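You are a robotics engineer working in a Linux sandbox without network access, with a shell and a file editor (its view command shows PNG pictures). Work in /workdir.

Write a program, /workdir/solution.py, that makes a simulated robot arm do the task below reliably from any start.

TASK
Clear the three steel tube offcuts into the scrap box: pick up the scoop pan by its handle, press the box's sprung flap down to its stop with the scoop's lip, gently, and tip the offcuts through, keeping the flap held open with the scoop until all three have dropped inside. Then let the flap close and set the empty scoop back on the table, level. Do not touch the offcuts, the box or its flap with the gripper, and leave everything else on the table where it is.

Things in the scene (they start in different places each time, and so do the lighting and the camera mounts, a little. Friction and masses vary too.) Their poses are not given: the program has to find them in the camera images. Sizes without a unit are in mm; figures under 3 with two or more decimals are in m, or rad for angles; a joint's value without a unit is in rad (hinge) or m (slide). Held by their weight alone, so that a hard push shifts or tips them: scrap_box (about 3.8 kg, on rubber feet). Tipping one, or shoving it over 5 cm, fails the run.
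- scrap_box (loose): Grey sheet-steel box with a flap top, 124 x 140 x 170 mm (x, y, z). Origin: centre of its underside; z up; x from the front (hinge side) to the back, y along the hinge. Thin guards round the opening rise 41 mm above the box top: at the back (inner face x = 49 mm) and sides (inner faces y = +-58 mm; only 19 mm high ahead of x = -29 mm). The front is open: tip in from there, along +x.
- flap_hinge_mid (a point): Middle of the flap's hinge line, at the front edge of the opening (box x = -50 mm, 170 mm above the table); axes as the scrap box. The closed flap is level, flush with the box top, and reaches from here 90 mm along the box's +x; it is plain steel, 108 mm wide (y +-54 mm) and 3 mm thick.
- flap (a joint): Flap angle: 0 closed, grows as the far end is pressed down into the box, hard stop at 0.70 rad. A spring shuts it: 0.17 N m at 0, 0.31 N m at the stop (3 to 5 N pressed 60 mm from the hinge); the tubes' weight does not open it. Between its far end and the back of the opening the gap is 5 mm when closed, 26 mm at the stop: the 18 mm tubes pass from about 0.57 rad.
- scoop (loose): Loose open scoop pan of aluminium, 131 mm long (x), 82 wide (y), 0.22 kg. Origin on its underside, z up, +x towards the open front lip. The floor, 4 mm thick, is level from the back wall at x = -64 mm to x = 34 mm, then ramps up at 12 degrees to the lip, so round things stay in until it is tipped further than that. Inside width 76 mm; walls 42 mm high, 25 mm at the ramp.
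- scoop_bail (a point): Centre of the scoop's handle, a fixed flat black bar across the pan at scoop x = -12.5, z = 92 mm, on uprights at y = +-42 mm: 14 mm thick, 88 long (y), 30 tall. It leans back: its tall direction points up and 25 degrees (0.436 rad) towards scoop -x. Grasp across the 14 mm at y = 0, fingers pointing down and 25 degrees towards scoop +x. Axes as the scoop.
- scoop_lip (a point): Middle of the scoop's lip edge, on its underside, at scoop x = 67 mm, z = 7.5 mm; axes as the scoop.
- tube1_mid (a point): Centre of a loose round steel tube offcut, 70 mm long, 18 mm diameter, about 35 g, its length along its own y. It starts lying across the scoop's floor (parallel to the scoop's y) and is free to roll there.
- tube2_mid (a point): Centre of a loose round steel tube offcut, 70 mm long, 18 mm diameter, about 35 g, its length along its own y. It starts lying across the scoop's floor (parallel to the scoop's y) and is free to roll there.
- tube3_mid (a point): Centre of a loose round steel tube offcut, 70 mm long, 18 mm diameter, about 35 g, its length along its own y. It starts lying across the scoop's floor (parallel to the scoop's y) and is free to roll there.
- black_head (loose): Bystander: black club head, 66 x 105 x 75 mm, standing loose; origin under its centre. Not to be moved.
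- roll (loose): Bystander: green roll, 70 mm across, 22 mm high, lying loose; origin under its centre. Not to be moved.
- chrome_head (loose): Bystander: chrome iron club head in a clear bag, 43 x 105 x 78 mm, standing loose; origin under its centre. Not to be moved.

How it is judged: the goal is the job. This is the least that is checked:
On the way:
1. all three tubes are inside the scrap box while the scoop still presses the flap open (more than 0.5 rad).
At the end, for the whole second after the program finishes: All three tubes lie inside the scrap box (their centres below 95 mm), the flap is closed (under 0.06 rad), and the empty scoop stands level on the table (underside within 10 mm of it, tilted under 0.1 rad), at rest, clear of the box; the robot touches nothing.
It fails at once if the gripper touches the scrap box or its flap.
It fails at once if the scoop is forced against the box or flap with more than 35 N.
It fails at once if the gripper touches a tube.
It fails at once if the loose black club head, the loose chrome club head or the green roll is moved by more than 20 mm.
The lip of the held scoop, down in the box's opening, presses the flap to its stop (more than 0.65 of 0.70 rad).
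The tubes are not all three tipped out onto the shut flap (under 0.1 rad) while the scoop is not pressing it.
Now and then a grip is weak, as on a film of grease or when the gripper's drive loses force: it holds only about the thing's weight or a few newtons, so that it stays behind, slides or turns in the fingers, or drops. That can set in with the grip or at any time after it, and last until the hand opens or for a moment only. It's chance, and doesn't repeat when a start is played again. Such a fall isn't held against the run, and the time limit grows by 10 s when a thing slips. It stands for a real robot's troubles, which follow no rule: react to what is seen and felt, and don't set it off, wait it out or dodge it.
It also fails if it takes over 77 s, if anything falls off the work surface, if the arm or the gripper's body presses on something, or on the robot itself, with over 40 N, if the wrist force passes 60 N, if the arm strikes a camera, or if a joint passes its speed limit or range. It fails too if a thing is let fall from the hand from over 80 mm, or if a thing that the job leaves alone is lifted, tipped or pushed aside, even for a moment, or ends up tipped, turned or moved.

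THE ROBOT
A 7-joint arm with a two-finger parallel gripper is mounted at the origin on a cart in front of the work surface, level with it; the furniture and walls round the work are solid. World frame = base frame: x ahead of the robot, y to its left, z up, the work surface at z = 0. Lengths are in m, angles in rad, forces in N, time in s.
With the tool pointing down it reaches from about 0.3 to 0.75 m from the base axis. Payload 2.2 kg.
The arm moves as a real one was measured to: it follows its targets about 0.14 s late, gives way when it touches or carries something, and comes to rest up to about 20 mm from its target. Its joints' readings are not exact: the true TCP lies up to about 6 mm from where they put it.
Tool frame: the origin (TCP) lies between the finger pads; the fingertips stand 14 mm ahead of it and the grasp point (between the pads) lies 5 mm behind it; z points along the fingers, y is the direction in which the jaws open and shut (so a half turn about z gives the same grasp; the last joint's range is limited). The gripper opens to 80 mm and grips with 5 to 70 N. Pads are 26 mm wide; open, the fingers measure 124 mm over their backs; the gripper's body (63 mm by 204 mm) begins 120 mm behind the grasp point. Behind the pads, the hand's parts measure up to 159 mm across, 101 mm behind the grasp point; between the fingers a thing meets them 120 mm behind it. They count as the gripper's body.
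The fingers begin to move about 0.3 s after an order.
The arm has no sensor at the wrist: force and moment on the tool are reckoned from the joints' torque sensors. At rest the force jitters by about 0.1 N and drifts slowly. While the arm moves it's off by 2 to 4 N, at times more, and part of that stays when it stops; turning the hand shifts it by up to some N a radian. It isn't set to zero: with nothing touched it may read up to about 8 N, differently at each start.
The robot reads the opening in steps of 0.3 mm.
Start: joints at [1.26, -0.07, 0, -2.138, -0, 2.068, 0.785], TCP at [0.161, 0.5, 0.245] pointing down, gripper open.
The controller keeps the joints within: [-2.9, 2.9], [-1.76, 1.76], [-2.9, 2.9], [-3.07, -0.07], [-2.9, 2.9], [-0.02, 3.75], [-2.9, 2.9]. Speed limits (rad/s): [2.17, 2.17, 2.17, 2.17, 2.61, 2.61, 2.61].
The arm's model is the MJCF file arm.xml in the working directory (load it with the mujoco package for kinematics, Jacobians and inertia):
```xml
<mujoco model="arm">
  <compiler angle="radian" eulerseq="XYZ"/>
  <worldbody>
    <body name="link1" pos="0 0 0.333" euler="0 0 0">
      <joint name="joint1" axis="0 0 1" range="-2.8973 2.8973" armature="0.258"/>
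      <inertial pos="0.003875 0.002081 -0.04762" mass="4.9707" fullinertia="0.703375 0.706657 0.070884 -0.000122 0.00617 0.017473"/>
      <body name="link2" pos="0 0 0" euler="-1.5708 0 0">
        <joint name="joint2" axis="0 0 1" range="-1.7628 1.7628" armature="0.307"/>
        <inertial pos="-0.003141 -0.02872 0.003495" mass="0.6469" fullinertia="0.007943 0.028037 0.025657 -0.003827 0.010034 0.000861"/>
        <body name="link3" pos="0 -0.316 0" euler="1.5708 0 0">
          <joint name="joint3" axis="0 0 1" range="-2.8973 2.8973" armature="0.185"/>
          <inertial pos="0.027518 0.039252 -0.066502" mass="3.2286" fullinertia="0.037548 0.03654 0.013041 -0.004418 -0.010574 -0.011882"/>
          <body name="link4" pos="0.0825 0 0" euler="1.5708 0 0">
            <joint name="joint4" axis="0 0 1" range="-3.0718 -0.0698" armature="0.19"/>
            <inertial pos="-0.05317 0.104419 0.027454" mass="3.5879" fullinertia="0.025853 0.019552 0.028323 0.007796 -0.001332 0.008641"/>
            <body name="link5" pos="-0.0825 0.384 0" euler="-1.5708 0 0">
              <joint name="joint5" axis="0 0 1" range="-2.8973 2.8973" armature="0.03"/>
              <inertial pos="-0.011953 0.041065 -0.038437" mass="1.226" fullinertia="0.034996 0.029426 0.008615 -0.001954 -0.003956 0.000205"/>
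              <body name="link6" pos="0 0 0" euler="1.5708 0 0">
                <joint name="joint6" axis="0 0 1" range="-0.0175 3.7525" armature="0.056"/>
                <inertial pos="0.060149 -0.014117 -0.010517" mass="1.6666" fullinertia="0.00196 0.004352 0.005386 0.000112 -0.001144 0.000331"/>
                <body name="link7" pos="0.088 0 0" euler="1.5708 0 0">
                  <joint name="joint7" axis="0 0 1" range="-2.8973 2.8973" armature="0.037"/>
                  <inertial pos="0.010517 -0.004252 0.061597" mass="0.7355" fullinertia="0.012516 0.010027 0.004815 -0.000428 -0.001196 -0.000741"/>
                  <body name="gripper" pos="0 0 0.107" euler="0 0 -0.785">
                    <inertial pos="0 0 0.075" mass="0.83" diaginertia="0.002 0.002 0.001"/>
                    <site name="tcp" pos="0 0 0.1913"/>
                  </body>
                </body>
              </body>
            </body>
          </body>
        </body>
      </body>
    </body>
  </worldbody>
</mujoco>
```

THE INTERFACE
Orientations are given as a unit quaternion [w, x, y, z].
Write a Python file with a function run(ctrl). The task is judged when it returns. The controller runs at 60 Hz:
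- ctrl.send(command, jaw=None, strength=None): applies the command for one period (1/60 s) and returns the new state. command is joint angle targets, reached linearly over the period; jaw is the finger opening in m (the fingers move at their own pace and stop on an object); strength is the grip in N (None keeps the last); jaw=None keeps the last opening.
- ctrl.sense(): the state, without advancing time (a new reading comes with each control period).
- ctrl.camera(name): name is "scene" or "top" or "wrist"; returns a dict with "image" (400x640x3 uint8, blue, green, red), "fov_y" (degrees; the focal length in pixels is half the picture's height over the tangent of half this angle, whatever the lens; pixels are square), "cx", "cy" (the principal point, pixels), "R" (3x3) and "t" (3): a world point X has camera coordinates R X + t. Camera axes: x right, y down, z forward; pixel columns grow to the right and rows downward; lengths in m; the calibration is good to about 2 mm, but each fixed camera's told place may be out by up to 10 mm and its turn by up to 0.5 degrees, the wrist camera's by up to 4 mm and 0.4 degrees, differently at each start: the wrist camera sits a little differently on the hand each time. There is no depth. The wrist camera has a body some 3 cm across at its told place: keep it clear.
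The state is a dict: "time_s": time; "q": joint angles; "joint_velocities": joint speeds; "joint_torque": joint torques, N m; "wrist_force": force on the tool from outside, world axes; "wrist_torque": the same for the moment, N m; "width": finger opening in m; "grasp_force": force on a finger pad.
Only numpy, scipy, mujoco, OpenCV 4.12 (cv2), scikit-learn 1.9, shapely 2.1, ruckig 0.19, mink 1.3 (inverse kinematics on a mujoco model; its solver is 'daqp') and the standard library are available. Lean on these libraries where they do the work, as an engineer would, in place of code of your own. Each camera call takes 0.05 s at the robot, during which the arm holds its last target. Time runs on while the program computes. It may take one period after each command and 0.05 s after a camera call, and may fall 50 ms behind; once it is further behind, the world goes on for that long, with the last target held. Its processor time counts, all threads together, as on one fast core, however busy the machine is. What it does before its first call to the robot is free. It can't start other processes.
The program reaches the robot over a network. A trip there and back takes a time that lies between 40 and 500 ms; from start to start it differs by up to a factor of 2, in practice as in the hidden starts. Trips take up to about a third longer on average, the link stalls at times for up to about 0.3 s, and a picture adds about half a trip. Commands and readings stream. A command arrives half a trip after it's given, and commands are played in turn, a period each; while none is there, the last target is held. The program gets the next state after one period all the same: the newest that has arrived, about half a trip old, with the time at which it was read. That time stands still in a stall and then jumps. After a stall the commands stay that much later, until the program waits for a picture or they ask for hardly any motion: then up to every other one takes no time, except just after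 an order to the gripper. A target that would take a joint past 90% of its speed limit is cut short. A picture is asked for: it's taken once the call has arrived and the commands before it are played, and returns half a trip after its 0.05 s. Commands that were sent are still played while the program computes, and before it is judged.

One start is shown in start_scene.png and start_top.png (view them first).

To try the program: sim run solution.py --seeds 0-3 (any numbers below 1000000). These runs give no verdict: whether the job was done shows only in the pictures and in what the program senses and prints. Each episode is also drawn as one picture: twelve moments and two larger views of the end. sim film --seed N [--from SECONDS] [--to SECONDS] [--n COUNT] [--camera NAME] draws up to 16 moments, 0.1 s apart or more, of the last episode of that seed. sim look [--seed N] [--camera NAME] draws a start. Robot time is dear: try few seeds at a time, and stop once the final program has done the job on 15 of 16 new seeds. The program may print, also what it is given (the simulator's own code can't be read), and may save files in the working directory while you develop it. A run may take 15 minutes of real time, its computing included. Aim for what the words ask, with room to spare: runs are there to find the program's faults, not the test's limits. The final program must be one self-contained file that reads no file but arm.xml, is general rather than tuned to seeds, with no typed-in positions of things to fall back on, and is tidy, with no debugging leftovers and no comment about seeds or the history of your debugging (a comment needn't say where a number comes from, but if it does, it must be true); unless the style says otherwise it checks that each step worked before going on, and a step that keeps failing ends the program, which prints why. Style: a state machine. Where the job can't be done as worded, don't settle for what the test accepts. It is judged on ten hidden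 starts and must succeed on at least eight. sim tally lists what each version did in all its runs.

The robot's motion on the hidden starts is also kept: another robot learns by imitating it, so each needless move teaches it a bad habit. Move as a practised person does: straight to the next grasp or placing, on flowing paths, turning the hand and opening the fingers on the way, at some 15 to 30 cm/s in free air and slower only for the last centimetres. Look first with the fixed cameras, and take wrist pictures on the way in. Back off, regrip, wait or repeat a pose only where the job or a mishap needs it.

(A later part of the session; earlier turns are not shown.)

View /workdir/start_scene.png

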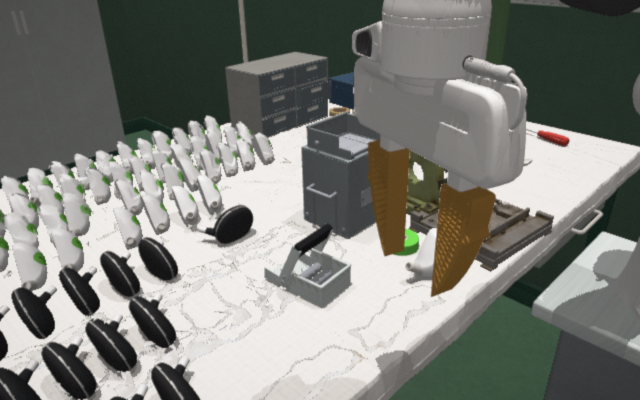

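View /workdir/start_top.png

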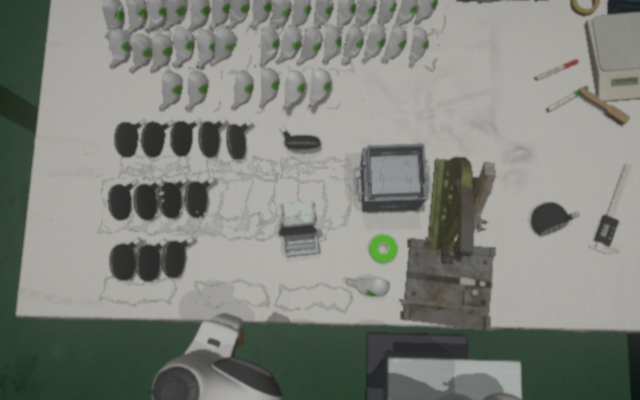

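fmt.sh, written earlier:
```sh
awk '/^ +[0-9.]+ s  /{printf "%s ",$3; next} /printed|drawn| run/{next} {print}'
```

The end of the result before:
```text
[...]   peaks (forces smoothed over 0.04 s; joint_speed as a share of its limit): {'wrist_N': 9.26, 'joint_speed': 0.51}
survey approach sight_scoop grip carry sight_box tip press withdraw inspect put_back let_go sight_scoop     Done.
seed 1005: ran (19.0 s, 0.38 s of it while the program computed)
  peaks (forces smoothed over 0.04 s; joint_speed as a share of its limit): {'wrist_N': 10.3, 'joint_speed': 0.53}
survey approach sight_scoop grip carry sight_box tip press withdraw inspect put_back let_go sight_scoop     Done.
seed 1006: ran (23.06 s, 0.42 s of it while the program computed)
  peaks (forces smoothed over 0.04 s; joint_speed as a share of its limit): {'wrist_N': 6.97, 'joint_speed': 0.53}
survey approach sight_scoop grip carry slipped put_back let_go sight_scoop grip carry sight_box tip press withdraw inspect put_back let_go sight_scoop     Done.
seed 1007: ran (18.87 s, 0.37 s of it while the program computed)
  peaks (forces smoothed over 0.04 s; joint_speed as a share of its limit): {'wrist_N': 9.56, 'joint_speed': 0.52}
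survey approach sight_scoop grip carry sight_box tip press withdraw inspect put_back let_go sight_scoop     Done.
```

```bash
cd /workdir; sim run solution.py --seeds 1008-1015 | sh dev/fmt.sh
python - <<'E'
import cv2,glob,numpy as np
for part,seeds in enumerate((range(1000,1008),range(1008,1016))):
    ims=[]
    for s in seeds:
        f=glob.glob(f'pics/film_*_{s}.png')
        if not f: print('no film',s); continue
        im=cv2.imread(f[0]); w=im[675:,:600][100:400,80:480]; t=im[675:,600:][70:370,170:470]
        a=np.hstack([w,cv2.resize(t,(300,300)),cv2.resize(im[:225,:300][40:200,90:250],(150,150)).repeat(1,0).tolist() and np.vstack([cv2.resize(im[:225,:300][50:190,80:260],(250,150)),cv2.resize(im[450:675,900:][50:190,80:260],(250,150))])])
        a=np.ascontiguousarray(a); cv2.putText(a,str(s),(5,20),0,.7,(0,0,255),2); ims.append(a)
    if ims:
        while len(ims)%2: ims.append(ims[0]*0)
        cv2.imwrite(f'pics/end{part}.png',np.vstack([np.hstack(ims[i:i+2]) for i in range(0,len(ims),2)]))
E
```

View /workdir/pics/end0.png

View /workdir/pics/end1.png

```text
seed 1008: ran (24.82 s, 0.62 s of it while the program computed)
  peaks (forces smoothed over 0.04 s; joint_speed as a share of its limit): {'wrist_N': 9.74, 'joint_speed': 0.54}
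survey approach sight_scoop grip carry slipped put_back let_go sight_scoop grip carry sight_box tip press withdraw inspect put_back let_go sight_scoop     Done.
seed 1009: ran (19.12 s, 0.32 s of it while the program computed)
  peaks (forces smoothed over 0.04 s; joint_speed as a share of its limit): {'wrist_N': 9.98, 'joint_speed': 0.51}
survey approach sight_scoop grip carry sight_box tip press withdraw inspect put_back let_go sight_scoop     Done.
seed 1010: ran (19.45 s, 0.38 s of it while the program computed)
  peaks (forces smoothed over 0.04 s; joint_speed as a share of its limit): {'wrist_N': 9.22, 'joint_speed': 0.53}
survey approach sight_scoop grip carry sight_box tip press withdraw inspect put_back let_go sight_scoop     Done.
seed 1011: ran (18.43 s, 0.32 s of it while the program computed)
  peaks (forces smoothed over 0.04 s; joint_speed as a share of its limit): {'wrist_N': 8.89, 'joint_speed': 0.52}
survey approach sight_scoop grip carry sight_box tip press withdraw inspect put_back let_go sight_scoop     Done.
seed 1012: ran (19.52 s, 0.31 s of it while the program computed)
  peaks (forces smoothed over 0.04 s; joint_speed as a share of its limit): {'wrist_N': 11.21, 'joint_speed': 0.54}
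survey approach sight_scoop grip carry sight_box tip press withdraw inspect put_back let_go sight_scoop     Done.
seed 1013: ran (19.22 s, 0.45 s of it while the program computed)
  peaks (forces smoothed over 0.04 s; joint_speed as a share of its limit): {'wrist_N': 19.78, 'joint_speed': 0.54}
survey approach sight_scoop grip carry sight_box tip press withdraw inspect put_back let_go sight_scoop     Done.
seed 1014: ran (19.27 s, 0.37 s of it while the program computed)
  peaks (forces smoothed over 0.04 s; joint_speed as a share of its limit): {'wrist_N': 9.92, 'joint_speed': 0.54}
survey approach sight_scoop grip carry sight_box tip press withdraw inspect put_back let_go sight_scoop     Done.
seed 1015: ran (18.62 s, 0.51 s of it while the program computed)
  peaks (forces smoothed over 0.04 s; joint_speed as a share of its limit): {'wrist_N': 7.24, 'joint_speed': 0.53}
survey approach sight_scoop grip carry sight_box tip press withdraw inspect put_back let_go sight_scoop     Done.
```

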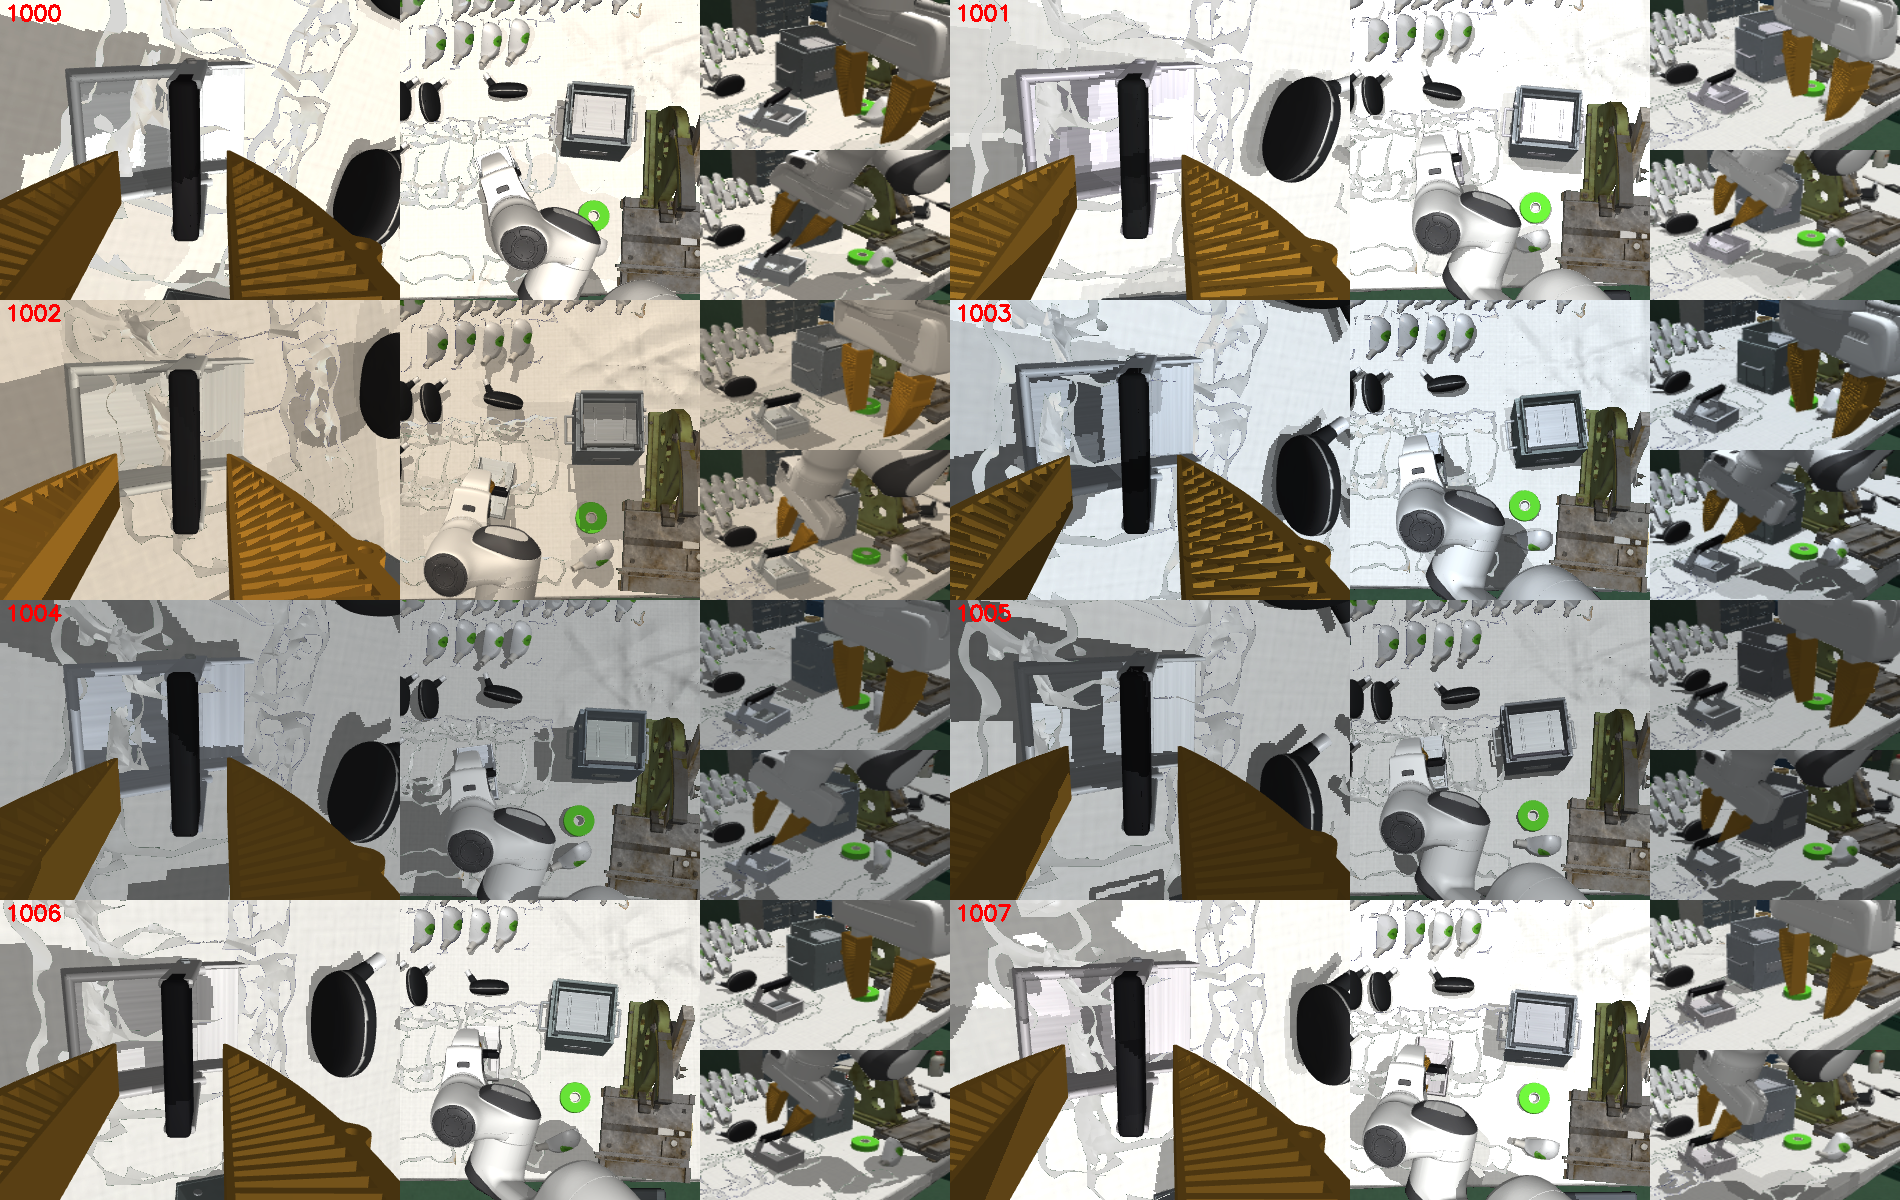

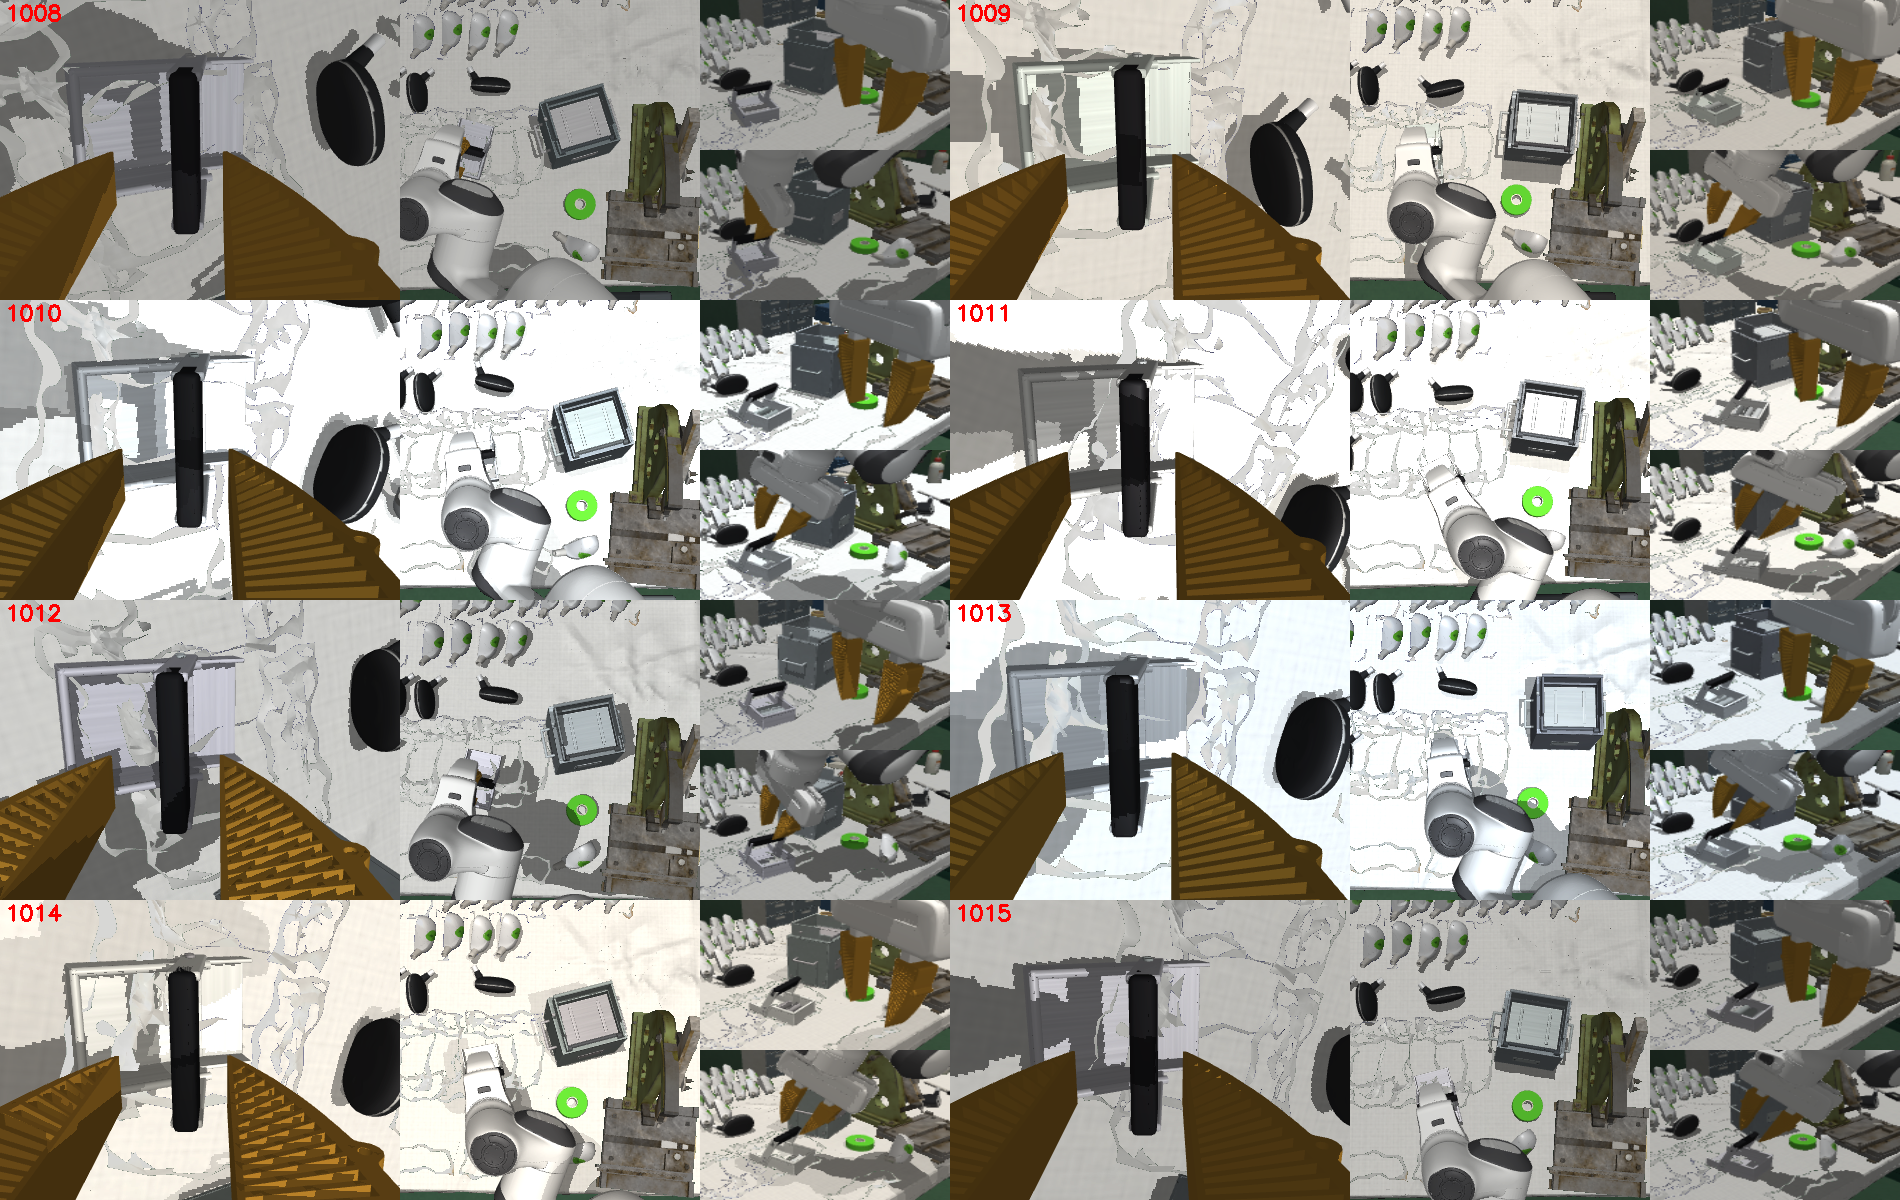

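```bash
cd /workdir; a=$(sim film --seed 1002 --from 4.2 --to 7.8 --n 8 --camera wrist | awk '{print $2}'); b=$(sim film --seed 1008 --from 4.2 --to 7.8 --n 8 --camera wrist| awk '{print $2}'); c=$(sim film --seed 1006 --from 4.2 --to 7.8 --n 8 --camera wrist| awk '{print $2}'); python -c "
import cv2,numpy as np;cv2.imwrite('pics/m.png',np.vstack([cv2.imread(f) for f in ('$a','$b','$c')]))"; sim tally solution.py; grep -n '#D\|seed' solution.py; grep -n 'open(' solution.py
```

View /workdir/pics/m.png

```text
versions 1-3: 9 runs
version 4, dev/cur.py: 1 runs, on seeds 1; peak wrist force 18 N, highest fall 106 mm, largest shift of a thing to be left alone 0 mm
version 5, dev/cur.py: 5 runs, on seeds 0,2-5; peak wrist force 15 N, highest fall 123 mm, largest shift of a thing to be left alone 0 mm
version 6, dev/cur.py: 1 runs, on seeds 0; peak wrist force 16 N, highest fall 99 mm, largest shift of a thing to be left alone 0 mm
version 7, dev/cur.py: 1 runs, on seeds 6; peak wrist force 20 N, highest fall 111 mm, largest shift of a thing to be left alone 0 mm
version 8, dev/cur.py: 1 runs, on seeds 7; peak wrist force 20 N, highest fall 100 mm, largest shift of a thing to be left alone 0 mm
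version 9, dev/cur.py: 4 runs, on seeds 127,134-135,158; peak wrist force 18 N, highest fall 118 mm, largest shift of a thing to be left alone 0 mm
version 10, dev/cur.py: 1 runs, on seeds 3; peak wrist force 12 N, highest fall 91 mm, largest shift of a thing to be left alone 0 mm
version 11, dev/cur.py: 1 runs, on seeds 4; peak wrist force 16 N, highest fall 125 mm, largest shift of a thing to be left alone 0 mm
version 12, dev/cur.py: 1 runs, on seeds 8; peak wrist force 11 N, highest fall 109 mm, largest shift of a thing to be left alone 0 mm
version 13, dev/cur.py: 1 runs, on seeds 9; peak wrist force 17 N, highest fall 129 mm, largest shift of a thing to be left alone 0 mm
version 14, dev/cur.py: 1 runs, on seeds 154; peak wrist force 12 N, highest fall 105 mm, largest shift of a thing to be left alone 0 mm
version 15, solution.py as it stands: 16 runs, on seeds 1000-1015; peak wrist force 20 N, highest fall 124 mm, largest shift of a thing to be left alone 0 mm
```

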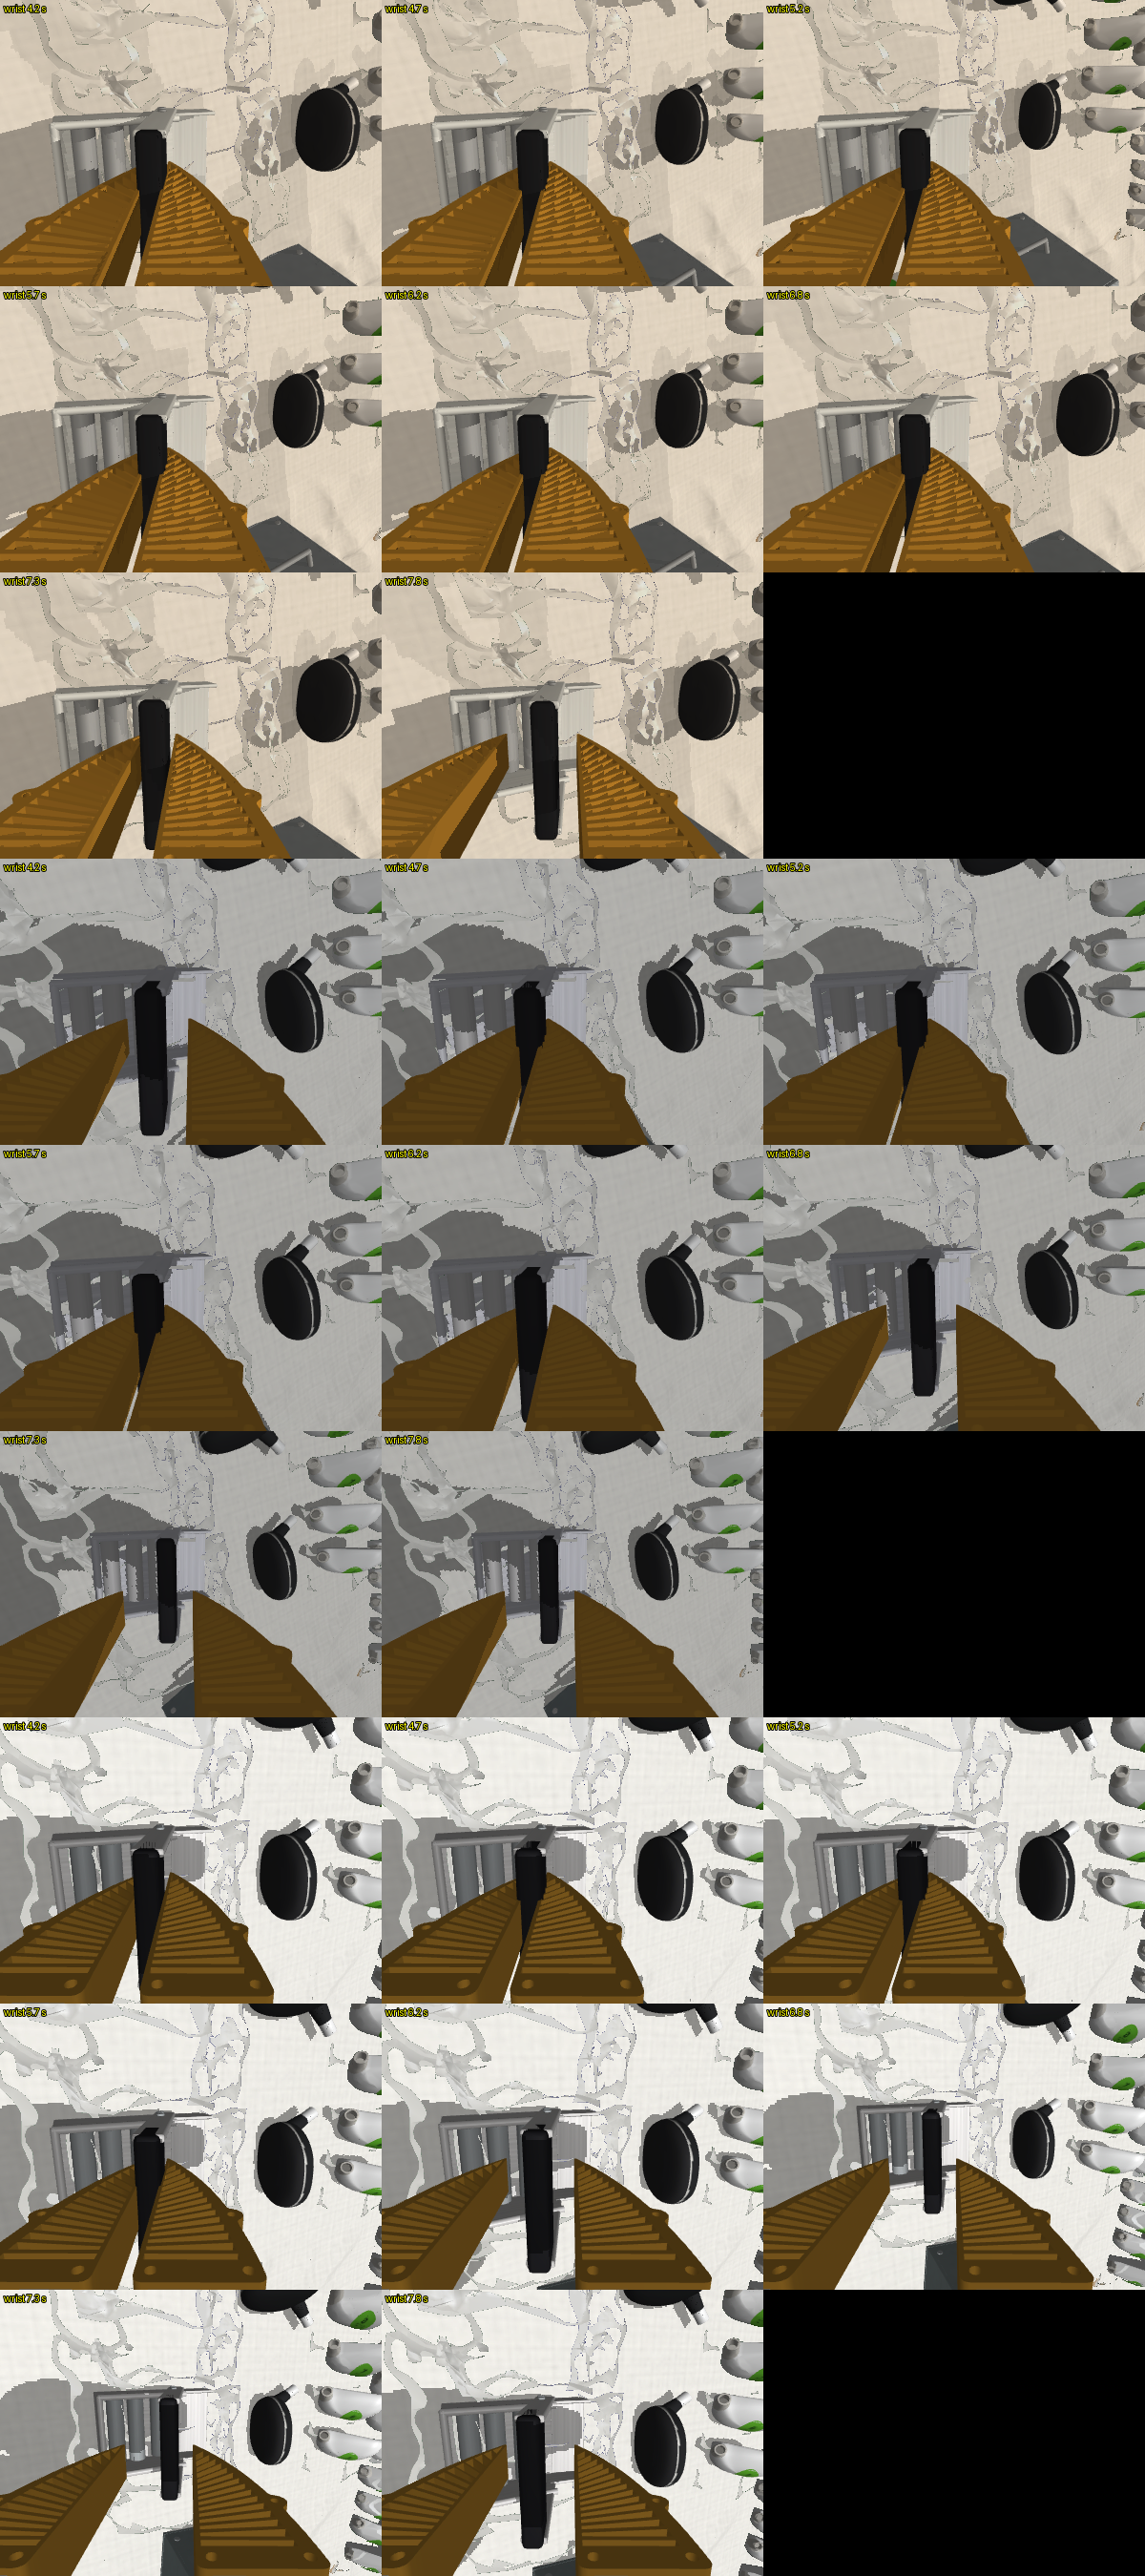

